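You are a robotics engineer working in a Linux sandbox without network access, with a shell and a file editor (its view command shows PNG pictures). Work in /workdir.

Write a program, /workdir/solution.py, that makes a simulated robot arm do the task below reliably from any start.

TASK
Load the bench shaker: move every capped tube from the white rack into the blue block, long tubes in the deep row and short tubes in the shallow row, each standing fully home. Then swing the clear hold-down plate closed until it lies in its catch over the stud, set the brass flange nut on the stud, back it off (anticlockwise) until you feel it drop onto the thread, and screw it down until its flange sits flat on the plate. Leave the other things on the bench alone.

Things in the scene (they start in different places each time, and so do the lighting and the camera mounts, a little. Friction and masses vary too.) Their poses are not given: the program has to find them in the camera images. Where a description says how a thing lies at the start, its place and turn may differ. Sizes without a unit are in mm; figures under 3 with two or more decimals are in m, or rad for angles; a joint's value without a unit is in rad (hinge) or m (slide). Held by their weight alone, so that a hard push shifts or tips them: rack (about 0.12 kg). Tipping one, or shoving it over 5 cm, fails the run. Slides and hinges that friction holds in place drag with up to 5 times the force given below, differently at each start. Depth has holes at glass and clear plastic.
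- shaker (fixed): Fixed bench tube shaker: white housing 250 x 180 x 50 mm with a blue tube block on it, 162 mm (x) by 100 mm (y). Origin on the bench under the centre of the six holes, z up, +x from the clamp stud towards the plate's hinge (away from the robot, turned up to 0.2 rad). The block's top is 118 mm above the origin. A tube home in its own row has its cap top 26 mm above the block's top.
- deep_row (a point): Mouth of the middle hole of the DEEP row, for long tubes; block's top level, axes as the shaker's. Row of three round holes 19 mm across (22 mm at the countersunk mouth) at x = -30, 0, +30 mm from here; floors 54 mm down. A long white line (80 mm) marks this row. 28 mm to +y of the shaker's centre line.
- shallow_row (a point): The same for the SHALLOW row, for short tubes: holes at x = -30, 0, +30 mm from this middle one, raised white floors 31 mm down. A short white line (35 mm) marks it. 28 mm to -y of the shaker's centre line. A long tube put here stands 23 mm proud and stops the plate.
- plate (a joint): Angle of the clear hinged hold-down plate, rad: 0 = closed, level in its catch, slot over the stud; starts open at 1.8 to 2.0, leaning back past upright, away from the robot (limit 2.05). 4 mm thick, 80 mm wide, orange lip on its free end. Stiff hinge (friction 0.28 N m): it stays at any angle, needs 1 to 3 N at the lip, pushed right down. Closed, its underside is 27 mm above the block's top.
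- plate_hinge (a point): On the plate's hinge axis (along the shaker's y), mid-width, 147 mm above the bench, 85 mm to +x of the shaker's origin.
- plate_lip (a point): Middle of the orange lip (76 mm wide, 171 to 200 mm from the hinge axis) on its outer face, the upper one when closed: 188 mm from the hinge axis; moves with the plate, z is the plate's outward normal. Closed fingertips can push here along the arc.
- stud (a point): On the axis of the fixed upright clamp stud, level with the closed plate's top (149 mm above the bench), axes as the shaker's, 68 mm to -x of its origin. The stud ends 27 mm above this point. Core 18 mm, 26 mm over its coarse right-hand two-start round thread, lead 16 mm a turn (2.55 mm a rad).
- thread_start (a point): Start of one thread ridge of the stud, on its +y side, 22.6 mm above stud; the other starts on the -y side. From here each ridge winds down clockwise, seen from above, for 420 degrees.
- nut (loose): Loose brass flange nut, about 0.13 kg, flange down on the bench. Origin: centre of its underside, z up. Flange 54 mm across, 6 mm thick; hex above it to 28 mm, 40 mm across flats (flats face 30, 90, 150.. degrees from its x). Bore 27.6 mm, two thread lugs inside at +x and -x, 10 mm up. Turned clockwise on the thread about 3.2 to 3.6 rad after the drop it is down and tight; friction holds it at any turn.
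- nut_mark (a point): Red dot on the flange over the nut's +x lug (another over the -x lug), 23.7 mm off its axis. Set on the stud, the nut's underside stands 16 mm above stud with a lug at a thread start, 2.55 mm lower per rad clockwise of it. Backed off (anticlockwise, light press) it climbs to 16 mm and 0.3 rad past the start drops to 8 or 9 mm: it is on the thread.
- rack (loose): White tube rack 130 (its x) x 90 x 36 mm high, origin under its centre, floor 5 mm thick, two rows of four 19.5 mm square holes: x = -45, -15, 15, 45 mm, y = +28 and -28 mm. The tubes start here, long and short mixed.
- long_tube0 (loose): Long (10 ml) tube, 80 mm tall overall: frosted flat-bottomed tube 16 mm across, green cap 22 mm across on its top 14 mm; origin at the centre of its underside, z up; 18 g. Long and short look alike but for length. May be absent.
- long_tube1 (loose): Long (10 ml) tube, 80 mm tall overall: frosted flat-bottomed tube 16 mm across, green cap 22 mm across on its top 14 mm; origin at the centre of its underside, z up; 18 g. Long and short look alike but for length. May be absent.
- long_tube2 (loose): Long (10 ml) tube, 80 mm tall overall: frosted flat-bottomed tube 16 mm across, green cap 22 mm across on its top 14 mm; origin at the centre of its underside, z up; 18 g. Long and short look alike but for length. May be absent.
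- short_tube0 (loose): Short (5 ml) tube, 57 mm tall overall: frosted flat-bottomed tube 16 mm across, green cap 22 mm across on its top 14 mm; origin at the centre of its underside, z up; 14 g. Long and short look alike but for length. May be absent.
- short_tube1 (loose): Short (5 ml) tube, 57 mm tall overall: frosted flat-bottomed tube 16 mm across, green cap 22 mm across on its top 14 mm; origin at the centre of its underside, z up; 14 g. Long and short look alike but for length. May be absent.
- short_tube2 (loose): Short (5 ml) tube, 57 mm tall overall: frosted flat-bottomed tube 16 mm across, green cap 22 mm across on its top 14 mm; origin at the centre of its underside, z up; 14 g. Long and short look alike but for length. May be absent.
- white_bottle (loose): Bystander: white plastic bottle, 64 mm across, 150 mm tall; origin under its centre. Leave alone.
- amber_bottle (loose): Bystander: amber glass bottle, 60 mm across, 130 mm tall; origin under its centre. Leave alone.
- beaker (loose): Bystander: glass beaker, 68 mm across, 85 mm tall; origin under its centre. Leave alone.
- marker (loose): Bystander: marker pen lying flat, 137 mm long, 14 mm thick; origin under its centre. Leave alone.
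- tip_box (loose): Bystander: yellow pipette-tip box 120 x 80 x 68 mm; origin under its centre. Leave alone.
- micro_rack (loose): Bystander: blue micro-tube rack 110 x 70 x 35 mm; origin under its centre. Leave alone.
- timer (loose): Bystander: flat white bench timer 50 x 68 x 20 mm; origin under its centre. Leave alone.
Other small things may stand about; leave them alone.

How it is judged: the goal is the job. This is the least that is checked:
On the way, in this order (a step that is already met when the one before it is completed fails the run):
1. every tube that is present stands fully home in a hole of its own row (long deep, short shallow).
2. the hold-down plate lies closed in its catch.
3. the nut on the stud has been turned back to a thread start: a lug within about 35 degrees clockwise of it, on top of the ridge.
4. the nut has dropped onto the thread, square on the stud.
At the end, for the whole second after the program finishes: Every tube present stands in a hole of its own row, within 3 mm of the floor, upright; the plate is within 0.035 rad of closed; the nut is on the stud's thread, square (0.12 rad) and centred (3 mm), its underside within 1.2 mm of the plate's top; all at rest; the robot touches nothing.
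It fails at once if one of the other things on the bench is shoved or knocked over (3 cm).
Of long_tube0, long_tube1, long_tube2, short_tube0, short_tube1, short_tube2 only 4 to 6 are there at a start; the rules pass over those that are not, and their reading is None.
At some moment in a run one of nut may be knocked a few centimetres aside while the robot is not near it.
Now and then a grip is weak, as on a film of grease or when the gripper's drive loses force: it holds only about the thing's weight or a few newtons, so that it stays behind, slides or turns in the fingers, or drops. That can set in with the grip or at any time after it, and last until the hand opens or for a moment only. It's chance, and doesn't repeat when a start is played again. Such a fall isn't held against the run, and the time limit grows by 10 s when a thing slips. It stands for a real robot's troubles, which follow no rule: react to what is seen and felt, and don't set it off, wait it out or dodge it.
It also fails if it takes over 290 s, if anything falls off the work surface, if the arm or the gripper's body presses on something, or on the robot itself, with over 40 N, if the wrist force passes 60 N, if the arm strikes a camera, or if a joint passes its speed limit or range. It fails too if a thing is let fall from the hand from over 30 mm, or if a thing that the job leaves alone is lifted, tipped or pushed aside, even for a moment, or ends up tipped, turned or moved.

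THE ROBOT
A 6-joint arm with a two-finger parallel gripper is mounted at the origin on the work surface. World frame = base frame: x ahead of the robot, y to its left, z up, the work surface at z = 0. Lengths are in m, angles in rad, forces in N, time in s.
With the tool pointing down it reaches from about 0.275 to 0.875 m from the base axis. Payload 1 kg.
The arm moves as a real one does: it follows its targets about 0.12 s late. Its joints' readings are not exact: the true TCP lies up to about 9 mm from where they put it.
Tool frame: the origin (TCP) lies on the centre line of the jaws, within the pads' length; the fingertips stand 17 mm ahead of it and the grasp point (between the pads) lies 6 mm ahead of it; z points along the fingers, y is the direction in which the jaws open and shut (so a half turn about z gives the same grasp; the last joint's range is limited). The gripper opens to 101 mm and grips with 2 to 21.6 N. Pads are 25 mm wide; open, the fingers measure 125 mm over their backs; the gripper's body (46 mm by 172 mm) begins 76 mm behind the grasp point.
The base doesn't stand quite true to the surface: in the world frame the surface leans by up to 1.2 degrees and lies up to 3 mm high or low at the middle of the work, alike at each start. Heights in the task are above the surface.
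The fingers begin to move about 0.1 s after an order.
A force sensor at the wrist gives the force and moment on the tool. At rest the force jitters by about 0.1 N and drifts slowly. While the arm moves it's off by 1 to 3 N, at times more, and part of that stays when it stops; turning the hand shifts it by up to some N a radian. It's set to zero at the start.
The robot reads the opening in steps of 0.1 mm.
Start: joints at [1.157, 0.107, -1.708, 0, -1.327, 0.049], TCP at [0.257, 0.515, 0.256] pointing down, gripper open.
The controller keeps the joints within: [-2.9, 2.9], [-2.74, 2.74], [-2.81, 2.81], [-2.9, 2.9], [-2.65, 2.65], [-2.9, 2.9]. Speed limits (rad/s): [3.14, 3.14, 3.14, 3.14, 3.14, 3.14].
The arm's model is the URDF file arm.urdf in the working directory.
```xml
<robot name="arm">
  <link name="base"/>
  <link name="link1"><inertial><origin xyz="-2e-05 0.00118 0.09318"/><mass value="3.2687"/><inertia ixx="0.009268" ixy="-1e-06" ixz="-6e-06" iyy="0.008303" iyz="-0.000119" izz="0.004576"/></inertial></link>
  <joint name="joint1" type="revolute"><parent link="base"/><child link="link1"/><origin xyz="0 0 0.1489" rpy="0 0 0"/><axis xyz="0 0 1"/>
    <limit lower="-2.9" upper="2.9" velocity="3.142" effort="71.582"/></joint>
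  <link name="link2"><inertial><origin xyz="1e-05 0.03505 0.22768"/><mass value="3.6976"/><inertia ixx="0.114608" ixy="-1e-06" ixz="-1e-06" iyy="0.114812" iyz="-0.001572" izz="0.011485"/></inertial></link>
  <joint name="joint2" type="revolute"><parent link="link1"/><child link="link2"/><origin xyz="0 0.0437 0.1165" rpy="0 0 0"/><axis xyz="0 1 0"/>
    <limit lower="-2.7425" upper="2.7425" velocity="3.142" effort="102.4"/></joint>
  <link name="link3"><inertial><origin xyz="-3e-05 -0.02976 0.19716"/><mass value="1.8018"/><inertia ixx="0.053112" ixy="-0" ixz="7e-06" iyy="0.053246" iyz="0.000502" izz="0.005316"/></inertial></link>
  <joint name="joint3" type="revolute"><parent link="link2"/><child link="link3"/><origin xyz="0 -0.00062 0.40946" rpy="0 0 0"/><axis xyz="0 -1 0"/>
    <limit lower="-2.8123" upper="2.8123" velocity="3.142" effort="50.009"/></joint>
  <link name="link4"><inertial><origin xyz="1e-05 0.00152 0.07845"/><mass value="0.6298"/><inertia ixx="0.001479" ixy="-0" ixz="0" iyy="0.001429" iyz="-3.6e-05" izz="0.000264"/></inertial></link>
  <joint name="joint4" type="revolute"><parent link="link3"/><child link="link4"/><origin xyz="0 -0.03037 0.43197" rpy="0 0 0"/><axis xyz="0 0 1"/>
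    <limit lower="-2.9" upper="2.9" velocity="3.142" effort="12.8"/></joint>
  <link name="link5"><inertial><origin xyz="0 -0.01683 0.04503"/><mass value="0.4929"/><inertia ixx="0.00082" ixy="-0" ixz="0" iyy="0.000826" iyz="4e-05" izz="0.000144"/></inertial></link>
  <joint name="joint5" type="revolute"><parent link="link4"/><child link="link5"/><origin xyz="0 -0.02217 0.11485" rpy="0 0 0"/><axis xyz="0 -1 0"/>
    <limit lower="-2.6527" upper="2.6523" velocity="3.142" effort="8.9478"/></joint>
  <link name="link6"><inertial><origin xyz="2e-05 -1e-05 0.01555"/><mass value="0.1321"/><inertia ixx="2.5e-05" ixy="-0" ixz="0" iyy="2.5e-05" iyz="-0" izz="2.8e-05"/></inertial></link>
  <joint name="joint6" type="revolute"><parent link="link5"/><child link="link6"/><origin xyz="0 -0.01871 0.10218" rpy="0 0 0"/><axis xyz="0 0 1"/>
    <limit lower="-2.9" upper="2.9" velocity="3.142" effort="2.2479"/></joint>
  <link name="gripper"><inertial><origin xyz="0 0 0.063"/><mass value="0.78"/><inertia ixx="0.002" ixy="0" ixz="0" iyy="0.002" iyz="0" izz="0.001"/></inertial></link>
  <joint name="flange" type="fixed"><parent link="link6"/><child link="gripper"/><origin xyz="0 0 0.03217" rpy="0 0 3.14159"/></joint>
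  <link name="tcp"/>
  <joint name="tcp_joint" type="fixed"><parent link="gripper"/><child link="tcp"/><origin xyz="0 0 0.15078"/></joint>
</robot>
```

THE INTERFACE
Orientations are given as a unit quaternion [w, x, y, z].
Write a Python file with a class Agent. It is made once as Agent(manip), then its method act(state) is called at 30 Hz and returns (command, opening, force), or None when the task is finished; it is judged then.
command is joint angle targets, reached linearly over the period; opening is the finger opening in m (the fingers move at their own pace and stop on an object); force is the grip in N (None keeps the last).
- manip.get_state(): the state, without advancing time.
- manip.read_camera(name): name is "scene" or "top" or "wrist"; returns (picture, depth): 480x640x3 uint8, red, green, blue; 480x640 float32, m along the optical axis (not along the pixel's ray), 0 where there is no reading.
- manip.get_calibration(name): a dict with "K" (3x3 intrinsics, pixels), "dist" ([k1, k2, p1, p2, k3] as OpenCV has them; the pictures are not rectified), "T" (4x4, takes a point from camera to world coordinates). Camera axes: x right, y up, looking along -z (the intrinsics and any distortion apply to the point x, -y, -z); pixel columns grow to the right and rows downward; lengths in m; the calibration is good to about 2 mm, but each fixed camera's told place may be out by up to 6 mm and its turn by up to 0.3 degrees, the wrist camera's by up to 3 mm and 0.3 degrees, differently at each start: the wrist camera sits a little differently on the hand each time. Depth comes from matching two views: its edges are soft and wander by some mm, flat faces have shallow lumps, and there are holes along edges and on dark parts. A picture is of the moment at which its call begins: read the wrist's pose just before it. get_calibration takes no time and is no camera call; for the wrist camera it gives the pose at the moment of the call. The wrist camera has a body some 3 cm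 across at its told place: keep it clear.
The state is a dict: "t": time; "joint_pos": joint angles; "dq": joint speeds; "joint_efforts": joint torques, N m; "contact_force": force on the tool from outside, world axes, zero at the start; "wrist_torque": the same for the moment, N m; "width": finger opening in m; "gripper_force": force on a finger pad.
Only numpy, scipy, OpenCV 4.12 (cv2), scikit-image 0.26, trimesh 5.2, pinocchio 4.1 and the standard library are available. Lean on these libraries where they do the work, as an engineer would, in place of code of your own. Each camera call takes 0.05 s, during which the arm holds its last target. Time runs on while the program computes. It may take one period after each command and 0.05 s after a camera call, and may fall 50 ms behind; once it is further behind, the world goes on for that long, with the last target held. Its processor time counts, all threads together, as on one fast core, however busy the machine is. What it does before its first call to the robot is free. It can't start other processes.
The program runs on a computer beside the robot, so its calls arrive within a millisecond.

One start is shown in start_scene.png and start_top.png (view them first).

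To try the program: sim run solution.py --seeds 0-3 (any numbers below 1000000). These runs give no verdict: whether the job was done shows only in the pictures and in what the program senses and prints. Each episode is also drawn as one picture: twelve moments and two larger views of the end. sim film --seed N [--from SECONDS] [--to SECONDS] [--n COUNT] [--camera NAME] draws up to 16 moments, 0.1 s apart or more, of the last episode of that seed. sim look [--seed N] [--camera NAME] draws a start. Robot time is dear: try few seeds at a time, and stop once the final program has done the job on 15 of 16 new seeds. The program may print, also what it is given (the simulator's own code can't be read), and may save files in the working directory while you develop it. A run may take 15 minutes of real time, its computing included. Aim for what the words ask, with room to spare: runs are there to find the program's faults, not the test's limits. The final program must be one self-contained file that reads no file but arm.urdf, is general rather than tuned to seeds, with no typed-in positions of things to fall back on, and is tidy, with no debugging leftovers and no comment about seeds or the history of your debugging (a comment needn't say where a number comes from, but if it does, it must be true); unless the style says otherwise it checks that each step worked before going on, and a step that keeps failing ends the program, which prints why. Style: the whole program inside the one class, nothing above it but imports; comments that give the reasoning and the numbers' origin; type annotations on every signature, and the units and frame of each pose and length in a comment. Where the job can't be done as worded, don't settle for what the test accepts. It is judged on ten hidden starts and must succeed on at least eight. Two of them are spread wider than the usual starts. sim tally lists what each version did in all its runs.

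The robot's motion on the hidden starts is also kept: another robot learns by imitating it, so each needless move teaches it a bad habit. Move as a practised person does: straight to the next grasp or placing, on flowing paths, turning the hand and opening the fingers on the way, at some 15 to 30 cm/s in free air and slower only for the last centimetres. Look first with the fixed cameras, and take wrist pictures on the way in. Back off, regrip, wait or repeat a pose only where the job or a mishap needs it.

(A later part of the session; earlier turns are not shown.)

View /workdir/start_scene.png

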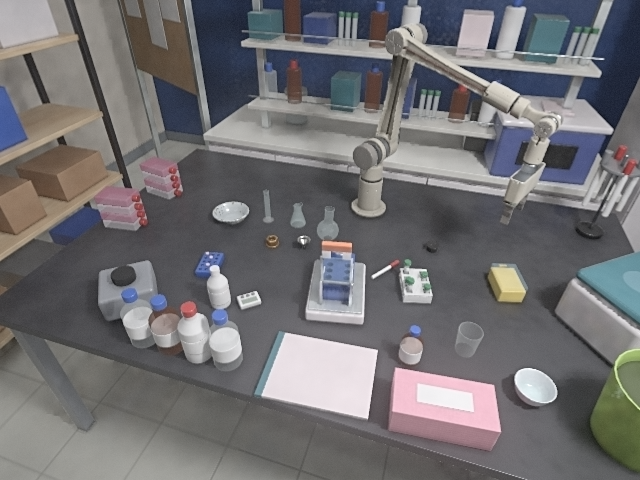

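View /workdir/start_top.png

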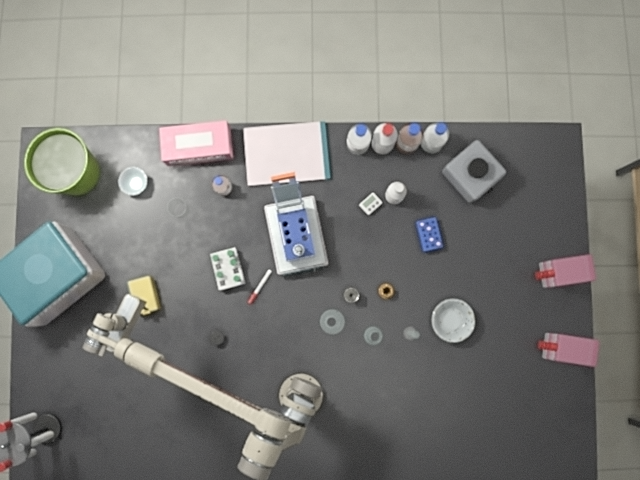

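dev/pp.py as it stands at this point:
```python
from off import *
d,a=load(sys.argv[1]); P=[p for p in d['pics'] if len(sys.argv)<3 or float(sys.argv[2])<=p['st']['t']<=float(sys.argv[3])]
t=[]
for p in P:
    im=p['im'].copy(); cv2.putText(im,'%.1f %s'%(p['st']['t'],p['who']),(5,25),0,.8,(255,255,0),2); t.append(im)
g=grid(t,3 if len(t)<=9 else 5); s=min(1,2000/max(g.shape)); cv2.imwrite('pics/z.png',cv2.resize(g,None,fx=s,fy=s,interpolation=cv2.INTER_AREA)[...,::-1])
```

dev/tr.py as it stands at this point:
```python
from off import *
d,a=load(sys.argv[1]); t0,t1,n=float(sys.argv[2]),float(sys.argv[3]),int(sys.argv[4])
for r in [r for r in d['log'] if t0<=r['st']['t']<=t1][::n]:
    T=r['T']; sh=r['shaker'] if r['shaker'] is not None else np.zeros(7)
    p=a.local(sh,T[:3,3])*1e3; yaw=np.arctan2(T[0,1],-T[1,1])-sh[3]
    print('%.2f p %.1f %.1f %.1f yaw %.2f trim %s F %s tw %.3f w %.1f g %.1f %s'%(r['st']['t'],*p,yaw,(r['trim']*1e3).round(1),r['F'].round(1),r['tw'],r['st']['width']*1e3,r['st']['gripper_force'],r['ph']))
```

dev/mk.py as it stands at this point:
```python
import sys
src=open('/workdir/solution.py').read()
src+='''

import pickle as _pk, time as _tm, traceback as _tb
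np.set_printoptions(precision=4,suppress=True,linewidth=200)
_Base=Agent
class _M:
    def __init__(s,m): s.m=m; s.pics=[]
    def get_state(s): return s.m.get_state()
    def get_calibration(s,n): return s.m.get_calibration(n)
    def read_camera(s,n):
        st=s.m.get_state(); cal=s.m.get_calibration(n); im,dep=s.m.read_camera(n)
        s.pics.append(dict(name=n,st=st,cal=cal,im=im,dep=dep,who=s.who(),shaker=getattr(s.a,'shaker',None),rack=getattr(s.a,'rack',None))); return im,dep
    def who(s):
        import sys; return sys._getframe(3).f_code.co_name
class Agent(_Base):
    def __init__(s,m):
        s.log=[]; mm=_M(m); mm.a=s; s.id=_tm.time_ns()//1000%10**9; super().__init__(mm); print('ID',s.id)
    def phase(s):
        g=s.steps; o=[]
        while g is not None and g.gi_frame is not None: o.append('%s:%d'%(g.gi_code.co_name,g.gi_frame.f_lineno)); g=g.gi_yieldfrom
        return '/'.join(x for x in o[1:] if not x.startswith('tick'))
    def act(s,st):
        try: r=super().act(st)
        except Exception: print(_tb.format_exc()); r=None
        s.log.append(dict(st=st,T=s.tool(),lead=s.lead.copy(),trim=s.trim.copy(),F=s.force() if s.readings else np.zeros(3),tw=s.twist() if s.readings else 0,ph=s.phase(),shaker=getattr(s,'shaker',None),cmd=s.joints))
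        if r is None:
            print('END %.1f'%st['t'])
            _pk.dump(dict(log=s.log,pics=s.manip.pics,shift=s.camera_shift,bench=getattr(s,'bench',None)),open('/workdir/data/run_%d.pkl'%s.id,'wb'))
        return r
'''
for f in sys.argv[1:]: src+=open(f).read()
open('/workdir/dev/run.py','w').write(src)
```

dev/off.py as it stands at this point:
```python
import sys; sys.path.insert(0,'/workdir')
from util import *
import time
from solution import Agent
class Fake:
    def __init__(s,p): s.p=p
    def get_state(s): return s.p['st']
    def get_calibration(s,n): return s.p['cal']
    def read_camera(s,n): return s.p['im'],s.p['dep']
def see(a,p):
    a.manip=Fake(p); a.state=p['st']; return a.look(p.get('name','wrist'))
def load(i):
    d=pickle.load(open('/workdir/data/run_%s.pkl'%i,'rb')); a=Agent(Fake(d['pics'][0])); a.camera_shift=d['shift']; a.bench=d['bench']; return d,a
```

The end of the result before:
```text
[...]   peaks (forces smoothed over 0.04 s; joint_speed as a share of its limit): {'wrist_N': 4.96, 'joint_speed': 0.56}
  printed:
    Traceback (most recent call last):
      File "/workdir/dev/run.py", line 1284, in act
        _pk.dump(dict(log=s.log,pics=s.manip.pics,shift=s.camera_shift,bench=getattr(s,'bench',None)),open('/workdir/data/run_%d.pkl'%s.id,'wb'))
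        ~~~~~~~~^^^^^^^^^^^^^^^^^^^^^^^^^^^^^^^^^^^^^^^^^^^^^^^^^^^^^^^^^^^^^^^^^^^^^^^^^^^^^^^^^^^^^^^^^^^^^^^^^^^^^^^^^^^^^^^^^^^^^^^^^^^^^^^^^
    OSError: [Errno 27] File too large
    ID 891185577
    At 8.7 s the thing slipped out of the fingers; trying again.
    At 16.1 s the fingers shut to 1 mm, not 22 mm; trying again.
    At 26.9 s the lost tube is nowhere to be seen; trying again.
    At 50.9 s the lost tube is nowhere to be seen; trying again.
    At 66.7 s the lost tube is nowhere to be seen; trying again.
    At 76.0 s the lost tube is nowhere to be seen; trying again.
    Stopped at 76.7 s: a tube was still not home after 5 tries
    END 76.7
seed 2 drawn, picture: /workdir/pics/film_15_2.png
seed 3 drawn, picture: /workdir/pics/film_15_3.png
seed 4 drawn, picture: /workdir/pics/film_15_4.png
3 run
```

```bash
cd /workdir; ls -la data | tail -4; python3 - <<'E'
s=open('dev/mk.py').read()
s=s.replace("_pk.dump(dict(log=s.log,pics=s.manip.pics,","[_pk.dump(s.manip.pics[i:i+20],open('/workdir/data/pics_%d_%02d.pkl'%(s.id,i//20),'wb')) for i in range(0,len(s.manip.pics),20)]; _pk.dump(dict(log=s.log,pics=[],")
s=s.replace("rack=getattr(s.a,'rack',None))","rack=getattr(s.a,'rack',None),homed=list(s.a.homed),waiting=[(t.top,t.length) for t in s.a.waiting],held=(s.a.held,s.a.held_tilt),lead=s.a.lead.copy())")
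s=s.replace("print('END %.1f'%st['t'])","print('END %.1f'%st['t'],len(s.homed),'max twist %.2f'%max(l['tw'] for l in s.log))")
open('dev/mk.py','w').write(s)
s=open('dev/off.py').read()
s=s.replace("'rb')); a=","'rb')); d['pics']+=[p for f in sorted(glob.glob('/workdir/data/pics_%s_*'%i)) for p in pickle.load(open(f,'rb'))]; a=")
open('dev/off.py','w').write(s)
import sys; sys.path.insert(0,'dev')
from off import *
for i in (891185756,891185716,891185577):
    f='data/run_%d.pkl'%i; u=pickle._Unpickler(open(f,'rb'))
    try: u.load()
    except Exception as e: pass
    D=[v for v in u.memo.values() if isinstance(v,dict)]
    log=[v for v in D if 'ph' in v]; pics=[v for v in D if 'who' in v]
    a=Agent(Fake(pics[0])); a.calibrate_wrist_camera(); a.manip=Fake(pics[1]); a.survey()
    pickle.dump(dict(log=log,pics=pics,shift=a.camera_shift,bench=a.bench),open(f,'wb')); print(len(log),len(pics))
E
python3 dev/pp.py 891185756 26 36; cp pics/z.png pics/z2.png; python3 dev/pp.py 891185577 7 40;  python3 dev/tr.py 891185577 7 17 3
```

View /workdir/pics/z2.png

View /workdir/pics/z.png

```text
-rw-r--r-- 1 agent agent 57399979 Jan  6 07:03 run_778700866.pkl
-rw-r--r-- 1 agent agent 67108864 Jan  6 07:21 run_891185577.pkl
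-rw-r--r-- 1 agent agent 67108864 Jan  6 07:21 run_891185716.pkl
-rw-r--r-- 1 agent agent 67108864 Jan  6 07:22 run_891185756.pkl
1856 30
1753 30
2216 30
7.02 p -14.6 134.7 184.8 yaw 0.08 trim [0. 0. 0.] F [1.1 0.2 0.2] tw -0.001 w 38.0 g 0.0 load_tubes:717/load_tube:770/transfer_tube:809/move:224
7.12 p -24.2 160.7 180.8 yaw 0.13 trim [0. 0. 0.] F [-0.4 -0.  -1.1] tw 0.000 w 38.0 g 0.0 load_tubes:717/load_tube:770/transfer_tube:809/move:224
7.22 p -33.7 186.8 177.0 yaw 0.18 trim [0. 0. 0.] F [-0.5 -0.6 -0.2] tw -0.003 w 38.0 g 0.0 load_tubes:717/load_tube:770/transfer_tube:810/move:224
7.32 p -43.2 212.8 173.1 yaw 0.22 trim [0. 0. 0.] F [ 0.3 -0.2  0.8] tw 0.007 w 38.0 g 0.0 load_tubes:717/load_tube:770/transfer_tube:810/move:224
7.42 p -51.8 237.3 168.8 yaw 0.27 trim [0. 0. 0.] F [-0.9  0.3 -0. ] tw 0.010 w 38.0 g 0.0 load_tubes:717/load_tube:770/transfer_tube:811/move:224
7.52 p -57.3 254.6 161.0 yaw 0.30 trim [0. 0. 0.] F [-1.3  0.6  1. ] tw 0.021 w 38.0 g 0.0 load_tubes:717/load_tube:770/transfer_tube:811/move:224
7.67 p -61.0 259.7 138.3 yaw 0.31 trim [0. 0. 0.] F [-0.4  1.1 -0.4] tw 0.002 w 38.0 g 0.0 load_tubes:717/load_tube:770/transfer_tube:814/move:224
7.77 p -59.9 260.5 127.5 yaw 0.31 trim [0. 0. 0.] F [-0.7 -0.8  0.5] tw 0.000 w 38.0 g 0.0 load_tubes:717/load_tube:770/transfer_tube:814/move:224
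7.87 p -60.2 260.6 114.2 yaw 0.31 trim [0. 0. 0.] F [0.1 0.1 0.4] tw -0.000 w 38.0 g 0.0 load_tubes:717/load_tube:770/transfer_tube:815/settle:236/wait:231
7.97 p -61.9 259.1 100.0 yaw 0.31 trim [0. 0. 0.] F [-0.8  0.4 -0.7] tw -0.001 w 38.0 g 0.0 load_tubes:717/load_tube:770/transfer_tube:815/settle:236/wait:231
8.07 p -61.8 258.9 91.3 yaw 0.31 trim [0. 0. 0.] F [-0.6 -0.2 -0.4] tw -0.005 w 38.0 g 0.0 load_tubes:717/load_tube:770/transfer_tube:816/clasp:283/wait:231
8.17 p -61.8 258.8 87.4 yaw 0.31 trim [0. 0. 0.] F [-0.8 -0.5 -0.5] tw 0.010 w 36.4 g 0.0 load_tubes:717/load_tube:770/transfer_tube:816/clasp:283/wait:231
8.27 p -61.2 259.3 87.3 yaw 0.31 trim [0. 0. 0.] F [-0.6  0.  -0. ] tw 0.002 w 24.7 g 0.0 load_tubes:717/load_tube:770/transfer_tube:816/clasp:283/wait:231
8.37 p -61.0 259.5 87.5 yaw 0.31 trim [0. 0. 0.] F [-0.7  0.2  0. ] tw 0.009 w 21.2 g 15.0 load_tubes:717/load_tube:770/transfer_tube:818/move:224
8.47 p -61.1 259.4 87.4 yaw 0.31 trim [0. 0. 0.] F [-0.8  0.1  0.3] tw 0.001 w 21.2 g 15.0 load_tubes:717/load_tube:770/transfer_tube:819/move:224
8.57 p -62.3 258.2 88.2 yaw 0.31 trim [0. 0. 0.] F [-1.1 -0.2 -0.8] tw -0.005 w 21.8 g 1.2 load_tubes:717/load_tube:770/transfer_tube:819/move:224
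8.67 p -63.5 257.2 94.6 yaw 0.31 trim [0. 0. 0.] F [-0.7 -0.3 -1.4] tw 0.002 w 21.8 g 0.9 load_tubes:717/load_tube:770/transfer_tube:819/move:224
8.77 p -62.8 257.4 111.3 yaw 0.31 trim [0. 0. 0.] F [-0.4  0.1 -1.3] tw 0.008 w 8.4 g 0.0 load_tubes:717/load_tube:775/back_away:253/move:224
8.87 p -54.0 264.8 124.5 yaw 0.32 trim [0. 0. 0.] F [0.5 1.2 4.2] tw 0.016 w 3.7 g 0.0 load_tubes:717/load_tube:775/back_away:253/move:224
8.97 p -66.1 254.6 104.6 yaw 0.31 trim [0. 0. 0.] F [-0.1 -0.1 -1.5] tw -0.010 w 15.3 g 0.0 load_tubes:717/load_tube:775/back_away:253/move:224
9.07 p -66.2 255.0 106.9 yaw 0.31 trim [0. 0. 0.] F [-1.   0.  -1.4] tw -0.002 w 29.3 g 0.0 load_tubes:717/load_tube:775/back_away:254/settle:236/wait:231
9.17 p -62.8 257.0 120.8 yaw 0.31 trim [0. 0. 0.] F [-0.4 -0.6  1.4] tw 0.003 w 36.9 g 0.0 load_tubes:717/load_tube:775/back_away:254/settle:236/wait:231
9.27 p -63.0 256.9 129.3 yaw 0.31 trim [0. 0. 0.] F [-0.4 -0.6  0.1] tw 0.000 w 37.9 g 0.0 load_tubes:717/load_tube:775/back_away:254/settle:236/wait:231
9.42 p -62.7 257.2 134.8 yaw 0.31 trim [0. 0. 0.] F [ 0.   0.3 -0.2] tw 0.003 w 38.0 g 0.0 load_tubes:717/load_tube:768/retrieve_tube:875/transfer_tube:810/move:224
9.52 p -63.3 256.6 133.9 yaw 0.31 trim [0. 0. 0.] F [ 0.  -0.1 -0.5] tw -0.007 w 38.0 g 0.0 load_tubes:717/load_tube:768/retrieve_tube:875/transfer_tube:811/move:224
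9.67 p -62.3 259.0 131.9 yaw 0.31 trim [0. 0. 0.] F [0.2 0.1 0.2] tw -0.009 w 38.0 g 0.0 load_tubes:717/load_tube:768/retrieve_tube:875/transfer_tube:814/move:224
9.77 p -62.9 259.7 126.6 yaw 0.31 trim [0. 0. 0.] F [-0.9 -0.5 -0.1] tw -0.012 w 38.0 g 0.0 load_tubes:717/load_tube:768/retrieve_tube:875/transfer_tube:814/move:224
9.87 p -61.1 262.8 118.6 yaw 0.31 trim [0. 0. 0.] F [0.1 0.  0.3] tw 0.005 w 38.0 g 0.0 load_tubes:717/load_tube:768/retrieve_tube:875/transfer_tube:815/settle:236/wait:231
9.97 p -62.7 262.0 104.6 yaw 0.31 trim [0. 0. 0.] F [-0.1 -0.8 -0.5] tw 0.006 w 38.0 g 0.0 load_tubes:717/load_tube:768/retrieve_tube:875/transfer_tube:815/settle:236/wait:231
10.07 p -63.9 261.1 92.9 yaw 0.31 trim [0. 0. 0.] F [-0.7 -0.4 -1.3] tw 0.007 w 38.0 g 0.0 load_tubes:717/load_tube:768/retrieve_tube:875/transfer_tube:816/clasp:283/wait:231
10.17 p -63.7 261.4 87.6 yaw 0.31 trim [0. 0. 0.] F [-0.2 -0.  -0.8] tw 0.002 w 38.0 g 0.0 load_tubes:717/load_tube:768/retrieve_tube:875/transfer_tube:816/clasp:283/wait:231
10.27 p -63.0 262.0 87.0 yaw 0.31 trim [0. 0. 0.] F [-0.2  0.4 -0.7] tw -0.002 w 29.2 g 0.0 load_tubes:717/load_tube:768/retrieve_tube:875/transfer_tube:816/clasp:283/wait:231
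10.37 p -62.6 262.3 87.4 yaw 0.31 trim [0. 0. 0.] F [-0.3  0.  -0.5] tw -0.007 w 21.3 g 15.0 load_tubes:717/load_tube:768/retrieve_tube:875/transfer_tube:818/move:224
10.47 p -62.6 262.3 87.4 yaw 0.31 trim [0. 0. 0.] F [-0.4  0.  -0.4] tw -0.005 w 21.3 g 15.0 load_tubes:717/load_tube:768/retrieve_tube:875/transfer_tube:818/move:224
10.57 p -63.3 261.7 87.7 yaw 0.31 trim [0. 0. 0.] F [-0.1  0.1 -1. ] tw 0.004 w 21.3 g 15.0 load_tubes:717/load_tube:768/retrieve_tube:875/transfer_tube:819/move:224
10.67 p -64.5 260.4 91.8 yaw 0.31 trim [0. 0. 0.] F [-0.2 -0.2 -1.8] tw -0.000 w 21.3 g 15.0 load_tubes:717/load_tube:768/retrieve_tube:875/transfer_tube:819/move:224
10.77 p -64.7 260.1 104.8 yaw 0.31 trim [0. 0. 0.] F [-0.  -0.8 -2.3] tw -0.002 w 21.3 g 15.0 load_tubes:717/load_tube:768/retrieve_tube:875/transfer_tube:819/move:224
10.87 p -63.6 260.6 127.2 yaw 0.31 trim [0. 0. 0.] F [-0.1 -0.1 -1.6] tw 0.002 w 21.3 g 15.0 load_tubes:717/load_tube:768/retrieve_tube:875/transfer_tube:822/move:224
10.97 p -62.9 261.0 154.3 yaw 0.31 trim [0. 0. 0.] F [ 0.4  0.3 -0.7] tw -0.001 w 21.3 g 15.0 load_tubes:717/load_tube:768/retrieve_tube:875/transfer_tube:822/move:224
11.07 p -61.7 260.9 181.8 yaw 0.31 trim [0. 0. 0.] F [-0.2  1.2  0.5] tw 0.002 w 21.3 g 15.0 load_tubes:717/load_tube:768/retrieve_tube:875/transfer_tube:822/move:224
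11.17 p -57.2 254.5 203.3 yaw 0.30 trim [0. 0. 0.] F [-0.5  1.2  0.7] tw 0.018 w 21.3 g 15.0 load_tubes:717/load_tube:768/retrieve_tube:875/transfer_tube:822/move:224
11.27 p -48.1 236.9 214.2 yaw 0.27 trim [0. 0. 0.] F [-0.4  1.   0.5] tw 0.011 w 21.3 g 15.0 load_tubes:717/load_tube:768/retrieve_tube:875/transfer_tube:822/move:224
11.37 p -36.8 212.7 218.6 yaw 0.22 trim [0. 0. 0.] F [-1.3  0.4 -1.4] tw -0.003 w 21.3 g 15.0 load_tubes:717/load_tube:768/retrieve_tube:875/transfer_tube:822/move:224
11.47 p -24.0 188.5 223.9 yaw 0.18 trim [0. 0. 0.] F [ 0.1  0.6 -1.6] tw -0.005 w 21.3 g 15.0 load_tubes:717/load_tube:768/retrieve_tube:875/transfer_tube:822/move:224
11.57 p -10.8 164.3 229.7 yaw 0.14 trim [0. 0. 0.] F [-0.2  0.8 -1.4] tw -0.007 w 21.3 g 15.0 load_tubes:717/load_tube:768/retrieve_tube:875/transfer_tube:822/move:224
11.67 p 2.1 140.0 235.1 yaw 0.09 trim [0. 0. 0.] F [ 0.5  0.3 -1.5] tw -0.001 w 21.3 g 15.0 load_tubes:717/load_tube:768/retrieve_tube:875/transfer_tube:823/move:224
11.77 p 14.6 116.4 241.1 yaw 0.05 trim [0. 0. 0.] F [ 0.2  0.7 -1.2] tw -0.007 w 21.3 g 15.0 load_tubes:717/load_tube:768/retrieve_tube:875/transfer_tube:823/move:224
11.87 p 24.6 94.6 245.5 yaw 0.02 trim [0. 0. 0.] F [-0.2  0.  -0.1] tw -0.011 w 21.3 g 15.0 load_tubes:717/load_tube:768/retrieve_tube:875/transfer_tube:823/move:224
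12.02 p 29.7 65.3 246.8 yaw -0.00 trim [0. 0. 0.] F [ 0.1 -1.5 -0.1] tw -0.022 w 21.3 g 15.0 load_tubes:717/load_tube:768/retrieve_tube:875/transfer_tube:824/insert_tube:837/move:224
12.12 p 29.8 54.1 246.1 yaw 0.00 trim [0. 0. 0.] F [ 0.5  2.2 -0.6] tw 0.025 w 21.3 g 15.0 load_tubes:717/load_tube:768/retrieve_tube:875/transfer_tube:824/insert_tube:837/move:224
12.22 p 30.9 36.2 243.0 yaw -0.00 trim [0. 0. 0.] F [-0.1 -1.2  0.2] tw -0.032 w 21.3 g 15.0 load_tubes:717/load_tube:768/retrieve_tube:875/transfer_tube:824/insert_tube:846/move:224
12.32 p 30.8 29.9 235.6 yaw -0.00 trim [0. 0. 0.] F [-0.6 -0.   0.2] tw -0.003 w 21.3 g 15.0 load_tubes:717/load_tube:768/retrieve_tube:875/transfer_tube:824/insert_tube:846/move:224
12.42 p 31.0 28.2 224.9 yaw -0.00 trim [0. 0. 0.] F [-0.1 -0.9  0.2] tw -0.004 w 21.3 g 15.0 load_tubes:717/load_tube:768/retrieve_tube:875/transfer_tube:824/insert_tube:846/move:224
12.52 p 30.4 28.2 214.3 yaw 0.00 trim [0. 0. 0.] F [-0.3 -0.2 -0.8] tw -0.002 w 21.3 g 15.0 load_tubes:717/load_tube:768/retrieve_tube:875/transfer_tube:824/insert_tube:847/move:224
12.62 p 30.9 28.4 207.6 yaw 0.00 trim [0. 0. 0.] F [-0.   0.2 -0.5] tw 0.001 w 21.3 g 15.0 load_tubes:717/load_tube:768/retrieve_tube:875/transfer_tube:824/insert_tube:847/move:224
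12.72 p 31.8 28.4 202.2 yaw 0.00 trim [0. 0. 0.] F [ 0.2  0.2 -0.1] tw 0.002 w 21.3 g 15.0 load_tubes:717/load_tube:768/retrieve_tube:875/transfer_tube:824/insert_tube:847/move:224
12.82 p 33.0 28.5 196.3 yaw 0.00 trim [0. 0. 0.] F [-0.1  0.2  2.2] tw -0.015 w 21.3 g 15.0 load_tubes:717/load_tube:768/retrieve_tube:875/transfer_tube:824/insert_tube:847/move:224
12.92 p 34.5 29.5 188.7 yaw 0.00 trim [0. 0. 0.] F [0.2 0.8 2.4] tw 0.016 w 21.3 g 15.0 load_tubes:717/load_tube:768/retrieve_tube:875/transfer_tube:824/insert_tube:847/move:224
13.02 p 30.1 28.7 168.8 yaw -0.00 trim [0. 0. 0.] F [ 0.5  1.7 -0.4] tw 0.059 w 21.3 g 15.0 load_tubes:717/load_tube:768/retrieve_tube:875/transfer_tube:824/insert_tube:848/settle:236/wait:231
13.12 p 31.3 28.6 159.7 yaw -0.00 trim [0. 0. 0.] F [0.3 1.7 0.2] tw 0.051 w 21.3 g 15.0 load_tubes:717/load_tube:768/retrieve_tube:875/transfer_tube:824/insert_tube:848/settle:236/wait:231
13.22 p 31.1 28.6 151.0 yaw -0.00 trim [0. 0. 0.] F [ 0.8  1.9 -0.2] tw 0.050 w 21.3 g 15.0 load_tubes:717/load_tube:768/retrieve_tube:875/transfer_tube:824/insert_tube:848/settle:236/wait:231
13.32 p 30.9 28.5 146.9 yaw -0.00 trim [0. 0. 0.] F [0.4 2.4 0.3] tw 0.072 w 21.3 g 15.0 load_tubes:717/load_tube:768/retrieve_tube:875/transfer_tube:824/insert_tube:850/release:292/wait:231
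13.42 p 31.0 26.3 146.7 yaw 0.00 trim [0. 0. 0.] F [-0.4  0.2  0.1] tw 0.009 w 26.2 g 0.0 load_tubes:717/load_tube:768/retrieve_tube:875/transfer_tube:824/insert_tube:850/release:292/wait:231
13.57 p 31.1 26.5 146.5 yaw -0.00 trim [0. 0. 0.] F [-0.3  0.3 -0.4] tw -0.003 w 37.3 g 0.0 load_tubes:717/load_tube:770/transfer_tube:807/leave_block:741/move:224
13.67 p 31.1 26.4 146.5 yaw -0.00 trim [0. 0. 0.] F [0.1 0.1 0. ] tw -0.003 w 37.9 g 0.0 load_tubes:717/load_tube:770/transfer_tube:807/leave_block:741/move:224
13.77 p 28.8 25.9 148.5 yaw -0.00 trim [0. 0. 0.] F [-0.5 -0.1 -1.4] tw 0.003 w 38.0 g 0.0 load_tubes:717/load_tube:770/transfer_tube:807/leave_block:742/move:224
13.87 p 29.5 26.8 161.7 yaw -0.00 trim [0. 0. 0.] F [-0.2 -0.4 -1.5] tw -0.002 w 38.0 g 0.0 load_tubes:717/load_tube:770/transfer_tube:807/leave_block:742/move:224
13.97 p 32.9 33.4 181.1 yaw -0.00 trim [0. 0. 0.] F [-0.5 -0.8  0.5] tw -0.014 w 38.0 g 0.0 load_tubes:717/load_tube:770/transfer_tube:809/move:224
14.07 p 34.0 50.6 191.4 yaw -0.00 trim [0. 0. 0.] F [ 0.5 -0.2  0.7] tw -0.010 w 38.0 g 0.0 load_tubes:717/load_tube:770/transfer_tube:809/move:224
14.17 p 31.1 74.6 191.7 yaw 0.01 trim [0. 0. 0.] F [1.  0.3 0.1] tw 0.001 w 38.0 g 0.0 load_tubes:717/load_tube:770/transfer_tube:809/move:224
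14.27 p 24.5 99.5 189.6 yaw 0.03 trim [0. 0. 0.] F [ 0.2 -0.5  0. ] tw -0.000 w 38.0 g 0.0 load_tubes:717/load_tube:770/transfer_tube:809/move:224
14.37 p 14.2 124.4 187.4 yaw 0.06 trim [0. 0. 0.] F [-0.3 -0.6 -0.4] tw -0.005 w 38.0 g 0.0 load_tubes:717/load_tube:770/transfer_tube:809/move:224
14.47 p 1.0 148.8 183.7 yaw 0.11 trim [0. 0. 0.] F [-0.  -1.7  0.9] tw 0.000 w 38.0 g 0.0 load_tubes:717/load_tube:770/transfer_tube:809/move:224
14.57 p -12.7 173.0 179.7 yaw 0.15 trim [0. 0. 0.] F [-0.1 -0.8  0.6] tw 0.009 w 38.0 g 0.0 load_tubes:717/load_tube:770/transfer_tube:809/move:224
14.67 p -25.9 197.6 177.1 yaw 0.20 trim [0. 0. 0.] F [-0.3 -0.2  0.2] tw 0.007 w 38.0 g 0.0 load_tubes:717/load_tube:770/transfer_tube:810/move:224
14.77 p -39.3 221.8 173.6 yaw 0.24 trim [0. 0. 0.] F [-0.1 -0.6 -0.5] tw -0.005 w 38.0 g 0.0 load_tubes:717/load_tube:770/transfer_tube:810/move:224
14.87 p -50.9 243.6 168.7 yaw 0.28 trim [0. 0. 0.] F [-0.  -0.1 -0.1] tw 0.008 w 38.0 g 0.0 load_tubes:717/load_tube:770/transfer_tube:811/move:224
14.97 p -57.4 257.0 158.9 yaw 0.31 trim [0. 0. 0.] F [-1.   0.8  0.4] tw 0.019 w 38.0 g 0.0 load_tubes:717/load_tube:770/transfer_tube:814/move:224
15.12 p -63.4 256.9 133.6 yaw 0.31 trim [0. 0. 0.] F [-1.2 -0.5 -1.6] tw -0.004 w 38.0 g 0.0 load_tubes:717/load_tube:770/transfer_tube:814/move:224
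15.22 p -60.5 259.4 123.4 yaw 0.31 trim [0. 0. 0.] F [ 0.1 -0.3 -0.3] tw 0.008 w 38.0 g 0.0 load_tubes:717/load_tube:770/transfer_tube:815/settle:236/wait:231
15.32 p -61.6 258.5 108.9 yaw 0.31 trim [0. 0. 0.] F [ 0.1 -0.8 -0. ] tw 0.002 w 38.0 g 0.0 load_tubes:717/load_tube:770/transfer_tube:815/settle:236/wait:231
15.42 p -62.7 257.7 96.2 yaw 0.31 trim [0. 0. 0.] F [-0.  -0.6 -0.4] tw -0.000 w 38.0 g 0.0 load_tubes:717/load_tube:770/transfer_tube:815/settle:236/wait:231
15.52 p -62.4 258.0 89.3 yaw 0.31 trim [0. 0. 0.] F [-0.5 -0.6 -0.6] tw 0.002 w 38.0 g 0.0 load_tubes:717/load_tube:770/transfer_tube:816/clasp:283/wait:231
15.62 p -62.1 258.4 87.1 yaw 0.31 trim [0. 0. 0.] F [-0.4 -0.5 -0.4] tw 0.000 w 33.1 g 0.0 load_tubes:717/load_tube:770/transfer_tube:816/clasp:283/wait:231
15.72 p -61.4 258.9 87.6 yaw 0.31 trim [0. 0. 0.] F [-0.4 -0.7  0.1] tw 0.005 w 20.2 g 0.0 load_tubes:717/load_tube:770/transfer_tube:816/clasp:283/wait:231
15.82 p -61.6 258.8 87.3 yaw 0.31 trim [0. 0. 0.] F [-0.5 -0.5 -0.1] tw 0.002 w 6.1 g 0.0 load_tubes:717/load_tube:770/transfer_tube:816/clasp:283/wait:231
15.92 p -61.6 258.7 87.2 yaw 0.31 trim [0. 0. 0.] F [-0.4 -0.7 -0.2] tw -0.001 w 0.7 g 0.0 load_tubes:717/load_tube:770/transfer_tube:816/clasp:283/wait:231
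16.02 p -61.5 258.8 87.4 yaw 0.31 trim [0. 0. 0.] F [-0.4 -0.6 -0.1] tw 0.005 w 0.5 g 0.0 load_tubes:717/load_tube:770/transfer_tube:816/clasp:283/wait:231
16.12 p -61.7 258.6 87.1 yaw 0.31 trim [0. 0. 0.] F [-0.4 -0.5 -0.2] tw -0.002 w 0.5 g 0.0 load_tubes:717/load_tube:770/transfer_tube:816/clasp:283/wait:231
16.22 p -61.7 258.7 87.2 yaw 0.31 trim [0. 0. 0.] F [-0.5 -0.4 -0.2] tw -0.006 w 0.5 g 0.0 load_tubes:717/load_tube:775/back_away:253/move:224
16.32 p -61.8 258.5 87.1 yaw 0.31 trim [0. 0. 0.] F [-0.4 -0.6 -0.3] tw 0.005 w 5.4 g 0.0 load_tubes:717/load_tube:775/back_away:253/move:224
16.42 p -63.0 257.5 87.9 yaw 0.31 trim [0. 0. 0.] F [-0.4 -0.4 -0.7] tw -0.002 w 18.3 g 0.0 load_tubes:717/load_tube:775/back_away:254/settle:236/wait:231
16.52 p -63.6 257.0 94.1 yaw 0.31 trim [0. 0. 0.] F [-0.8 -0.6 -0.7] tw 0.006 w 32.3 g 0.0 load_tubes:717/load_tube:775/back_away:254/settle:236/wait:231
16.62 p -61.7 258.3 106.3 yaw 0.31 trim [0. 0. 0.] F [ 0.3 -1.9 -0.8] tw 0.000 w 37.3 g 0.0 load_tubes:717/load_tube:775/back_away:254/settle:236/wait:231
16.72 p -60.3 259.3 115.7 yaw 0.31 trim [0. 0. 0.] F [-0.   0.6  0.5] tw -0.006 w 37.9 g 0.0 load_tubes:717/load_tube:768/retrieve_tube:877/search_tube:906/move:224
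16.87 p -61.6 258.3 117.1 yaw 0.31 trim [0. 0. 0.] F [-0.7  0.8  0.2] tw -0.001 w 38.0 g 0.0 load_tubes:717/load_tube:768/retrieve_tube:877/search_tube:906/move:224
16.97 p -62.2 257.8 117.3 yaw 0.31 trim [0. 0. 0.] F [-0.4  0.8 -0.1] tw 0.004 w 46.9 g 0.0 load_tubes:717/load_tube:768/retrieve_tube:877/search_tube:906/move:224
```

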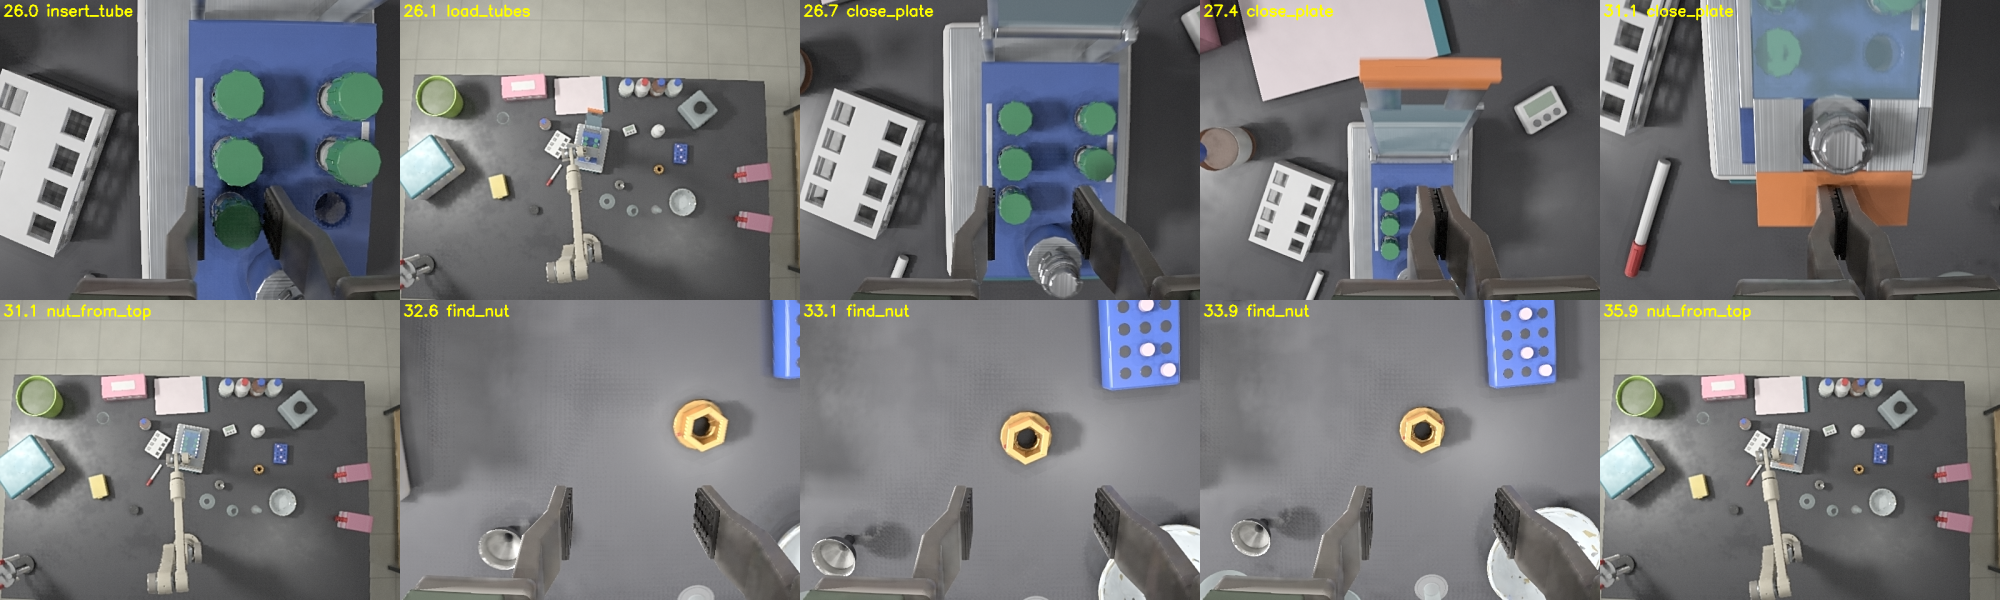

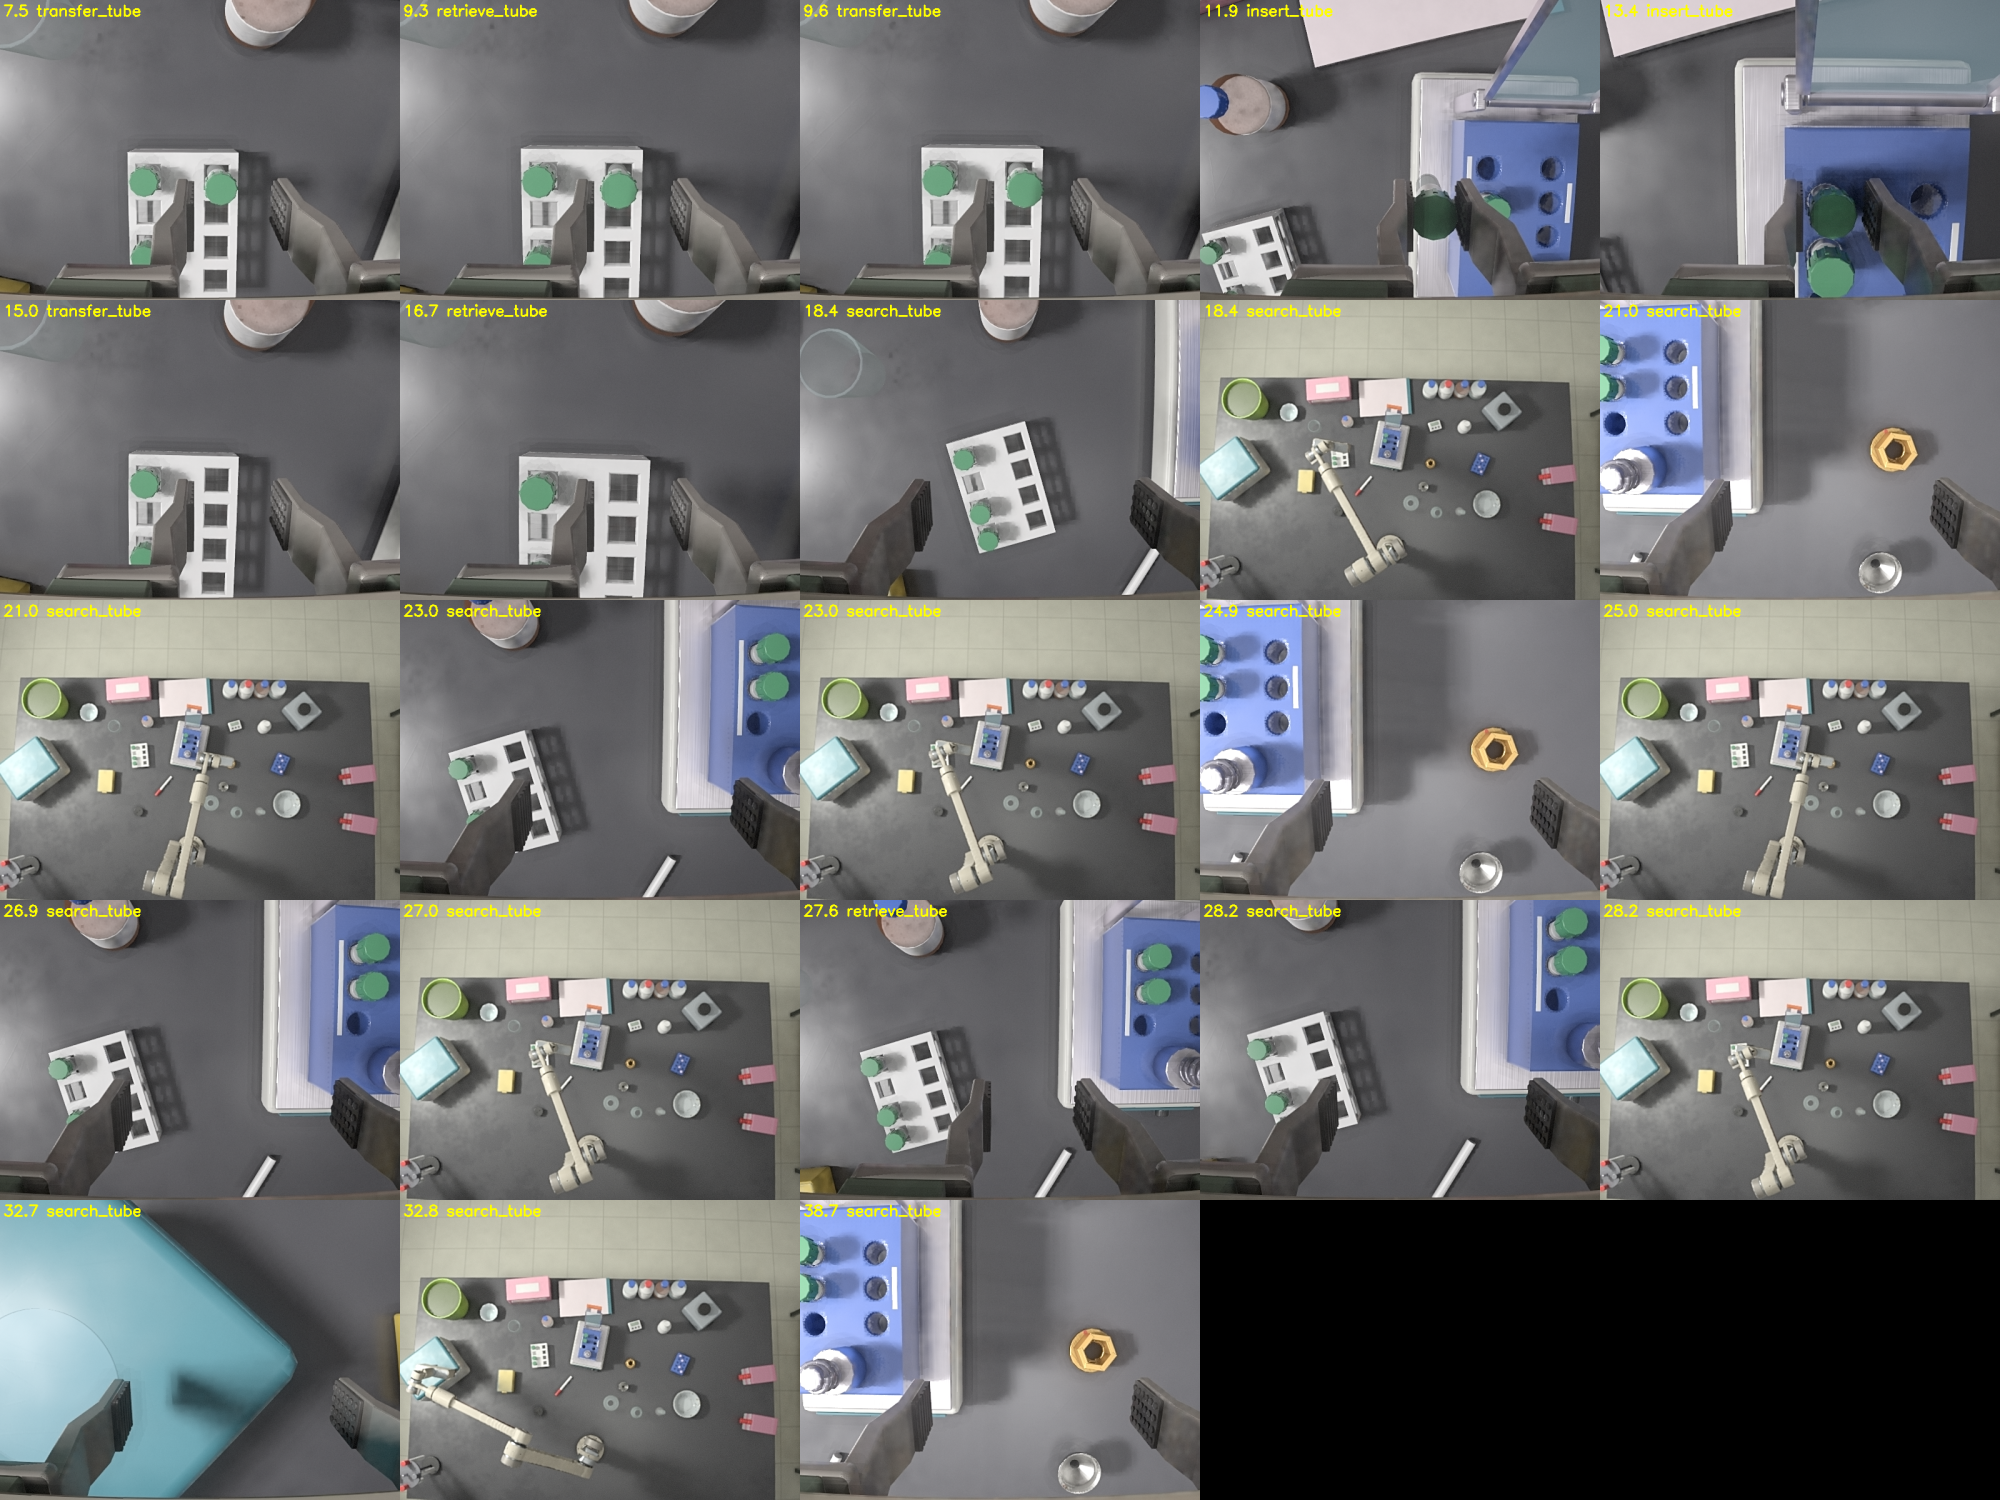

